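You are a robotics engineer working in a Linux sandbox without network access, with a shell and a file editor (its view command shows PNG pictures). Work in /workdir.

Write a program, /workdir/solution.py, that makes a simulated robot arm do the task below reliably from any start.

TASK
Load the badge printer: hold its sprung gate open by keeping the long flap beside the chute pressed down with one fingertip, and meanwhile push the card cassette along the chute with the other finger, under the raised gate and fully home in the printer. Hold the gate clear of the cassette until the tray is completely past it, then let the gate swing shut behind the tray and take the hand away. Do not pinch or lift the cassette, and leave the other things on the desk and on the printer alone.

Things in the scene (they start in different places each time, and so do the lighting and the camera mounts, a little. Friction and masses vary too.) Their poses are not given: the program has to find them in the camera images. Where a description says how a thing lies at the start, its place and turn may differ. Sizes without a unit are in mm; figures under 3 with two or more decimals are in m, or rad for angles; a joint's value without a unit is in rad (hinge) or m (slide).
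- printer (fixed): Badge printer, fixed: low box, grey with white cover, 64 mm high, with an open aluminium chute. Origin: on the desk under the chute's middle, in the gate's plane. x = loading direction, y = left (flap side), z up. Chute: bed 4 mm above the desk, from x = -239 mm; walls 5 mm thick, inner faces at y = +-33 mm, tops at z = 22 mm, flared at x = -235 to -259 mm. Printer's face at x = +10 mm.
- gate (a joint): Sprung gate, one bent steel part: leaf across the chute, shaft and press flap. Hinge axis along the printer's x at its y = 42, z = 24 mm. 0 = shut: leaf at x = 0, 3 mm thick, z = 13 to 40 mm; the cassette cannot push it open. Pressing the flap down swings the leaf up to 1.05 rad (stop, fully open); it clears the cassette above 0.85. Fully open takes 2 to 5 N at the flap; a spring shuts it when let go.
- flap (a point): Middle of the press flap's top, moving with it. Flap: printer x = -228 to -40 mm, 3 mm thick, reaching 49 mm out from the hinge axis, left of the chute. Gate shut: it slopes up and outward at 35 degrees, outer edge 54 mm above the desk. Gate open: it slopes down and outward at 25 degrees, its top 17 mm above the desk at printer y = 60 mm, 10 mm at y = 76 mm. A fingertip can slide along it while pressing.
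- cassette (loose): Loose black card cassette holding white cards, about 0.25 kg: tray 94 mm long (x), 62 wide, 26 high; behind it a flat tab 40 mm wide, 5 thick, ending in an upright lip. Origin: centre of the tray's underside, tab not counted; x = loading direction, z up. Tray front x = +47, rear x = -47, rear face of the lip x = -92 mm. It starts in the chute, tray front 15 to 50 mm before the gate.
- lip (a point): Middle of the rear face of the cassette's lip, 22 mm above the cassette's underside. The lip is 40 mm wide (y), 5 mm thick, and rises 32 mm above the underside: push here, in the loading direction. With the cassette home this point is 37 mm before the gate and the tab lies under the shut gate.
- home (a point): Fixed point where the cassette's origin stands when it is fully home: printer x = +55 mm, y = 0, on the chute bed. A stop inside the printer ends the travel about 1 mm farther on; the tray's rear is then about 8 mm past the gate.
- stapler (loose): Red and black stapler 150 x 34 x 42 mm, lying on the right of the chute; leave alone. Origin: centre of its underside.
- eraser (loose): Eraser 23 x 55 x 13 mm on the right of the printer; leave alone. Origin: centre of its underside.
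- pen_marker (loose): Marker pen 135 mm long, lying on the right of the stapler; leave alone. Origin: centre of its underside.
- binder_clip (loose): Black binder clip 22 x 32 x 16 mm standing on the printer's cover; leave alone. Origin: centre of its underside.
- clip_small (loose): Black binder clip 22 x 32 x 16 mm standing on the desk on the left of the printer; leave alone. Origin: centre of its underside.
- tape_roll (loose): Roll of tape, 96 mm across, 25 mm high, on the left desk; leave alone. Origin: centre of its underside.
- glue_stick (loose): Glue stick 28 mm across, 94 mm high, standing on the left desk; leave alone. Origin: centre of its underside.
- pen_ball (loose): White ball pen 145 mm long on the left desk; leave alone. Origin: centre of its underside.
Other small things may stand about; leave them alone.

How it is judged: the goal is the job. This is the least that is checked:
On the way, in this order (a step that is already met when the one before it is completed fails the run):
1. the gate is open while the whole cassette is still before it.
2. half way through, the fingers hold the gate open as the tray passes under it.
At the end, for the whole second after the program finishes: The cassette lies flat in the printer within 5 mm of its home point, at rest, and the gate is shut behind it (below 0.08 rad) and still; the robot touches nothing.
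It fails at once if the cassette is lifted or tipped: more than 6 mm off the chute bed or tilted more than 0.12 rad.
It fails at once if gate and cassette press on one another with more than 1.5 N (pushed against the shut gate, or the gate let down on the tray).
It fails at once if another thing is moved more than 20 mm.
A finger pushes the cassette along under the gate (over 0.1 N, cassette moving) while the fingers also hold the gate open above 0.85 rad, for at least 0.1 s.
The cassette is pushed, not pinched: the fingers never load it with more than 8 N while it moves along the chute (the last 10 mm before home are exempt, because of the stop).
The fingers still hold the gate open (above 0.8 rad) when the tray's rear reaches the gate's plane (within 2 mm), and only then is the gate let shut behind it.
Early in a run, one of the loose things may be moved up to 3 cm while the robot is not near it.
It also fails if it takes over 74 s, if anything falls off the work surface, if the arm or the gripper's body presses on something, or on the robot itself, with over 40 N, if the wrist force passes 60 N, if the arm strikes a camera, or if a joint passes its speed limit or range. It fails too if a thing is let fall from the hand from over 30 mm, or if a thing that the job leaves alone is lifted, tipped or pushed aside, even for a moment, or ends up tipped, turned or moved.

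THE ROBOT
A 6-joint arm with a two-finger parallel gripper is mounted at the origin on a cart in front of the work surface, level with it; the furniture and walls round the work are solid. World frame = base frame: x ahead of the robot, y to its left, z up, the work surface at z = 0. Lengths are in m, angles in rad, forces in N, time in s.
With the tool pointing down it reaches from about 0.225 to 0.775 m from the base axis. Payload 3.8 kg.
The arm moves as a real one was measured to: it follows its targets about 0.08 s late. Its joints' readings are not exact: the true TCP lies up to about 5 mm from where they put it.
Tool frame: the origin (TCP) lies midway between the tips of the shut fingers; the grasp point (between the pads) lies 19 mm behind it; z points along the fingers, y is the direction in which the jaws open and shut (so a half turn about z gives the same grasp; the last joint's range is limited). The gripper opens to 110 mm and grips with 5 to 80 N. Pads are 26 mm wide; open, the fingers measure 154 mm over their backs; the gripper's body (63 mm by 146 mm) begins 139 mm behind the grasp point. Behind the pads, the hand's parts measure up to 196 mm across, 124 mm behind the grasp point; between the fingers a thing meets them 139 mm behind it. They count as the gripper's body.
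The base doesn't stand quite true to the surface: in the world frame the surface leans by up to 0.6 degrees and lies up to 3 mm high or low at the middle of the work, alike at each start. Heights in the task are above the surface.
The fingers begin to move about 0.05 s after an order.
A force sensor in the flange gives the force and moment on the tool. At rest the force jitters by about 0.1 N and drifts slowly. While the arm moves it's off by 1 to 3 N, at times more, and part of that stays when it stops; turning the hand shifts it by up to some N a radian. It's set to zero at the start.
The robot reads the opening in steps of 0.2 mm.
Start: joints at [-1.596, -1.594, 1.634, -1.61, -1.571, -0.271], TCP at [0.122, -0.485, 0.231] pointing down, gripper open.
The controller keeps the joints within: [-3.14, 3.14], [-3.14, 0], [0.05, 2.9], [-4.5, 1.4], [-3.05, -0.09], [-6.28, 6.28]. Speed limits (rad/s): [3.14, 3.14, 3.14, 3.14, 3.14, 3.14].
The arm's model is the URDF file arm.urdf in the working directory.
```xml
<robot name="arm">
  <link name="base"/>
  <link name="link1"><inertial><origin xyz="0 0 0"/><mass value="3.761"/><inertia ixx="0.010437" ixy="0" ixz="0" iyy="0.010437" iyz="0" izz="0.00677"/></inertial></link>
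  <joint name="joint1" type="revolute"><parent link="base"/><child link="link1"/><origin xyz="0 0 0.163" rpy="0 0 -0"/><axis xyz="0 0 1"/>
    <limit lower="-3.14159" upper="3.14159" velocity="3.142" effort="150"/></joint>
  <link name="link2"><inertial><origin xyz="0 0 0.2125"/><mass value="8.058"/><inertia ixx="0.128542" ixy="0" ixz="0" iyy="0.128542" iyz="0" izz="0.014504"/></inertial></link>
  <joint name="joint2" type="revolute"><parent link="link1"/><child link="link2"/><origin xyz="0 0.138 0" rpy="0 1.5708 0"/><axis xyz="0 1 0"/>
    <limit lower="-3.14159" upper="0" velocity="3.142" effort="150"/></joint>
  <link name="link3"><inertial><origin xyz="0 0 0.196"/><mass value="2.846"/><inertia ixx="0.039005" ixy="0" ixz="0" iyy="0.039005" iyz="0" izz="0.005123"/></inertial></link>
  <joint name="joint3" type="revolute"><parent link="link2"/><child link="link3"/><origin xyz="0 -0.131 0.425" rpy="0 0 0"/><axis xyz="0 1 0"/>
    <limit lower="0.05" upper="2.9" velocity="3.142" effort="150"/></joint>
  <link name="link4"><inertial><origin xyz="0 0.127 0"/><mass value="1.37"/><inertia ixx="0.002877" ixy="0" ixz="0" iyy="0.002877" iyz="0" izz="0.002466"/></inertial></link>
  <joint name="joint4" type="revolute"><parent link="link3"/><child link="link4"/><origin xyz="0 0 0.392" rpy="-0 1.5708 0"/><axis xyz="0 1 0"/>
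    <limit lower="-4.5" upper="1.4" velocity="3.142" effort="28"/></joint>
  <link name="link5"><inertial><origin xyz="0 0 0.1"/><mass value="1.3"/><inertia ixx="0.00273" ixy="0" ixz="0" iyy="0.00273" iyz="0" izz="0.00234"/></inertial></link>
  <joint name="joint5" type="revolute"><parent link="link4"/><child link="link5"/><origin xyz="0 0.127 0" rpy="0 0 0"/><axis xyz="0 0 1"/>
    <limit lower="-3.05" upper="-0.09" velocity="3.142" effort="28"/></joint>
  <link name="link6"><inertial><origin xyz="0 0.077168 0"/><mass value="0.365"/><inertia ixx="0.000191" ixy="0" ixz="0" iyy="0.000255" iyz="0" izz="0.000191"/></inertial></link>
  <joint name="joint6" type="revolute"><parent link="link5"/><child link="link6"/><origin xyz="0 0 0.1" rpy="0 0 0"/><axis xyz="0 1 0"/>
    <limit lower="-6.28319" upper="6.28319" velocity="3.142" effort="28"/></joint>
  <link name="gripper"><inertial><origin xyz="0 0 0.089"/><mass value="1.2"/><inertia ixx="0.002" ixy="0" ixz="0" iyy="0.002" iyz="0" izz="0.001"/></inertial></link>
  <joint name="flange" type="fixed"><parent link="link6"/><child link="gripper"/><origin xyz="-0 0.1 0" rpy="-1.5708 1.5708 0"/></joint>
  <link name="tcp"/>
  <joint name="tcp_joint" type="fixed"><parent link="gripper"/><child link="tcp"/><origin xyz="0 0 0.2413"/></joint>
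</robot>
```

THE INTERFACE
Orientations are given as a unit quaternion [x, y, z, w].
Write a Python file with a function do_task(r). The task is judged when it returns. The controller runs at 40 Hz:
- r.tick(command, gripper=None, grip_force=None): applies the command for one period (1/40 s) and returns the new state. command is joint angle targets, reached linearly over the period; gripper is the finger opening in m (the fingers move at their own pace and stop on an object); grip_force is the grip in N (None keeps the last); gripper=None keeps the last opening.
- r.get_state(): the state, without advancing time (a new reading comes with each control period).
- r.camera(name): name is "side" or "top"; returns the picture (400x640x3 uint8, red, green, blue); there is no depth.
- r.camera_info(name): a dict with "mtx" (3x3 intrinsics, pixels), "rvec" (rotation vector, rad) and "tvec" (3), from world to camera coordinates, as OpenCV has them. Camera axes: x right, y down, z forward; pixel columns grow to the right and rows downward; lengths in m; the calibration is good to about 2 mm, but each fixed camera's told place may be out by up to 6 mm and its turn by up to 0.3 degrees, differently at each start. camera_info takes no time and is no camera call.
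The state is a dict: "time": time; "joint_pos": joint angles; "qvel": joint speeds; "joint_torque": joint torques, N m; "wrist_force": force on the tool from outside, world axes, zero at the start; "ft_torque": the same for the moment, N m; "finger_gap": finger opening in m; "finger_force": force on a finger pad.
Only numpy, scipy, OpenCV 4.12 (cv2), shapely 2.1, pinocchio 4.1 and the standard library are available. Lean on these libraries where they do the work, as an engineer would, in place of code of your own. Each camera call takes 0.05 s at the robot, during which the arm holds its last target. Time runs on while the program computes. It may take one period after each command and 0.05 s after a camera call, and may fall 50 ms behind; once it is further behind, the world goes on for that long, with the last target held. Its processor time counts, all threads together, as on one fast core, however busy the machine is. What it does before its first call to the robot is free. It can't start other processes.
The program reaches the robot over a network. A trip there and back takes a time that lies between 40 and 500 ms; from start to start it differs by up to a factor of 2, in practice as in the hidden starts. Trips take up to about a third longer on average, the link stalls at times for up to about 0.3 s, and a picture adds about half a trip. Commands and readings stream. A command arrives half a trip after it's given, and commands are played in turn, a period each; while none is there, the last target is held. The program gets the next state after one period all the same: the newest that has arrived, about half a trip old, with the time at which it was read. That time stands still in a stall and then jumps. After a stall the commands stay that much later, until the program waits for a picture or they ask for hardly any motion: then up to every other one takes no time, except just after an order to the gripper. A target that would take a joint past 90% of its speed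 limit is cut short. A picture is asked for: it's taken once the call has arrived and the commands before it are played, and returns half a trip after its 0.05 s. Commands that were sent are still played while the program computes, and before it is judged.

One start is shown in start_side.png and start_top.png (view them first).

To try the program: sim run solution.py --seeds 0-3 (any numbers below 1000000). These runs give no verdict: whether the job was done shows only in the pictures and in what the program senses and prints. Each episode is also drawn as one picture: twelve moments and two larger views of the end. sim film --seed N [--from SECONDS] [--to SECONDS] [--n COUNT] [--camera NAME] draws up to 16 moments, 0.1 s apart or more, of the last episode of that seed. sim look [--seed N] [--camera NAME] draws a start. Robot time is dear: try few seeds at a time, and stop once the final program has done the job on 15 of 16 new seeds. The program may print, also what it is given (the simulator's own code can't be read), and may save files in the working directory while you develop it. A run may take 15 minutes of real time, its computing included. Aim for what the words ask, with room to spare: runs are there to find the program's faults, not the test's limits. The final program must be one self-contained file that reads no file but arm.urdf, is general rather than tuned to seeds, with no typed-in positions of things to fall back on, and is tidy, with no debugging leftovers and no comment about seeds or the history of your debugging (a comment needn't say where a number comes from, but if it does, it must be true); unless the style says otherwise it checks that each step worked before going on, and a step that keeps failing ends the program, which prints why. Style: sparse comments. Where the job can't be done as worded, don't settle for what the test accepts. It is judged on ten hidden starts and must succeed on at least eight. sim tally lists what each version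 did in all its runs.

View /workdir/start_side.png

View /workdir/start_top.png

```bash
cd /workdir; ls -la; sim --help; cat arm.urdf | head -50; nproc; python -V
```

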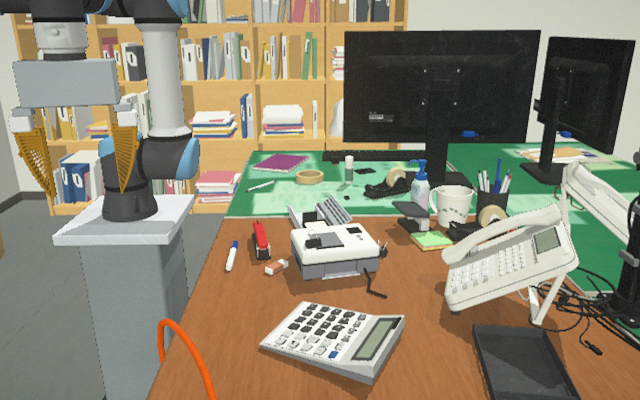

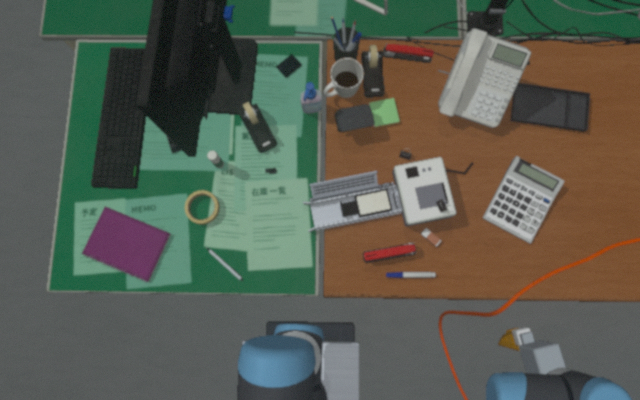

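```text
total 828
drwxr-xr-x  3 agent agent   4096 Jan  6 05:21 .
drwxr-xr-x 23 root  root    4096 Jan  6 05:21 ..
-rw-r--r--  1 agent agent   2853 Jan  1  1970 arm.urdf
drwxr-xr-x  2 agent agent   4096 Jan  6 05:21 pics
-rw-r--r--  1 agent agent 445905 Jan  1  1970 start_side.png
-rw-r--r--  1 agent agent 382634 Jan  1  1970 start_top.png
usage: sim [-h] {run,look,film,tally} ...

positional arguments:
  {run,look,film,tally}

options:
  -h, --help            show this help message and exit
<robot name="arm">
  <link name="base"/>
  <link name="link1"><inertial><origin xyz="0 0 0"/><mass value="3.761"/><inertia ixx="0.010437" ixy="0" ixz="0" iyy="0.010437" iyz="0" izz="0.00677"/></inertial></link>
  <joint name="joint1" type="revolute"><parent link="base"/><child link="link1"/><origin xyz="0 0 0.163" rpy="0 0 -0"/><axis xyz="0 0 1"/>
    <limit lower="-3.14159" upper="3.14159" velocity="3.142" effort="150"/></joint>
  <link name="link2"><inertial><origin xyz="0 0 0.2125"/><mass value="8.058"/><inertia ixx="0.128542" ixy="0" ixz="0" iyy="0.128542" iyz="0" izz="0.014504"/></inertial></link>
  <joint name="joint2" type="revolute"><parent link="link1"/><child link="link2"/><origin xyz="0 0.138 0" rpy="0 1.5708 0"/><axis xyz="0 1 0"/>
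    <limit lower="-3.14159" upper="0" velocity="3.142" effort="150"/></joint>
  <link name="link3"><inertial><origin xyz="0 0 0.196"/><mass value="2.846"/><inertia ixx="0.039005" ixy="0" ixz="0" iyy="0.039005" iyz="0" izz="0.005123"/></inertial></link>
  <joint name="joint3" type="revolute"><parent link="link2"/><child link="link3"/><origin xyz="0 -0.131 0.425" rpy="0 0 0"/><axis xyz="0 1 0"/>
    <limit lower="0.05" upper="2.9" velocity="3.142" effort="150"/></joint>
  <link name="link4"><inertial><origin xyz="0 0.127 0"/><mass value="1.37"/><inertia ixx="0.002877" ixy="0" ixz="0" iyy="0.002877" iyz="0" izz="0.002466"/></inertial></link>
  <joint name="joint4" type="revolute"><parent link="link3"/><child link="link4"/><origin xyz="0 0 0.392" rpy="-0 1.5708 0"/><axis xyz="0 1 0"/>
    <limit lower="-4.5" upper="1.4" velocity="3.142" effort="28"/></joint>
  <link name="link5"><inertial><origin xyz="0 0 0.1"/><mass value="1.3"/><inertia ixx="0.00273" ixy="0" ixz="0" iyy="0.00273" iyz="0" izz="0.00234"/></inertial></link>
  <joint name="joint5" type="revolute"><parent link="link4"/><child link="link5"/><origin xyz="0 0.127 0" rpy="0 0 0"/><axis xyz="0 0 1"/>
    <limit lower="-3.05" upper="-0.09" velocity="3.142" effort="28"/></joint>
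  <link name="link6"><inertial><origin xyz="0 0.077168 0"/><mass value="0.365"/><inertia ixx="0.000191" ixy="0" ixz="0" iyy="0.000255" iyz="0" izz="0.000191"/></inertial></link>
  <joint name="joint6" type="revolute"><parent link="link5"/><child link="link6"/><origin xyz="0 0 0.1" rpy="0 0 0"/><axis xyz="0 1 0"/>
    <limit lower="-6.28319" upper="6.28319" velocity="3.142" effort="28"/></joint>
  <link name="gripper"><inertial><origin xyz="0 0 0.089"/><mass value="1.2"/><inertia ixx="0.002" ixy="0" ixz="0" iyy="0.002" iyz="0" izz="0.001"/></inertial></link>
  <joint name="flange" type="fixed"><parent link="link6"/><child link="gripper"/><origin xyz="-0 0.1 0" rpy="-1.5708 1.5708 0"/></joint>
  <link name="tcp"/>
  <joint name="tcp_joint" type="fixed"><parent link="gripper"/><child link="tcp"/><origin xyz="0 0 0.2413"/></joint>
</robot>4
Python 3.13.15
```

```bash
cd /workdir; for c in run look film tally; do sim $c --help; done; ls pics; python -c "
import cv2
a=cv2.imread('start_top.png')[140:270,290:480];cv2.imwrite('/tmp/a.png',cv2.resize(a,None,fx=7,fy=7,interpolation=cv2.INTER_CUBIC))
a=cv2.imread('start_side.png')[180:300,240:420];cv2.imwrite('/tmp/b.png',cv2.resize(a,None,fx=7,fy=7,interpolation=cv2.INTER_CUBIC))
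a=cv2.imread('start_side.png')[20:220,0:180];cv2.imwrite('/tmp/c.png',cv2.resize(a,None,fx=5,fy=5,interpolation=cv2.INTER_CUBIC))
"
```

View /tmp/a.png

View /tmp/b.png

View /tmp/c.png

```text
usage: sim run [-h] [--seeds SEEDS] [--film] program

positional arguments:
  program

options:
  -h, --help     show this help message and exit
  --seeds SEEDS
  --film
usage: sim look [-h] [--seed SEED] [--camera CAMERA]

options:
  -h, --help       show this help message and exit
  --seed SEED
  --camera CAMERA
usage: sim film [-h] [--seed SEED] [--from START] [--to STOP] [--n N]
                [--camera CAMERA]

options:
  -h, --help       show this help message and exit
  --seed SEED
  --from START
  --to STOP
  --n N
  --camera CAMERA
usage: sim tally [-h] [program]

positional arguments:
  program

options:
  -h, --help  show this help message and exit
```

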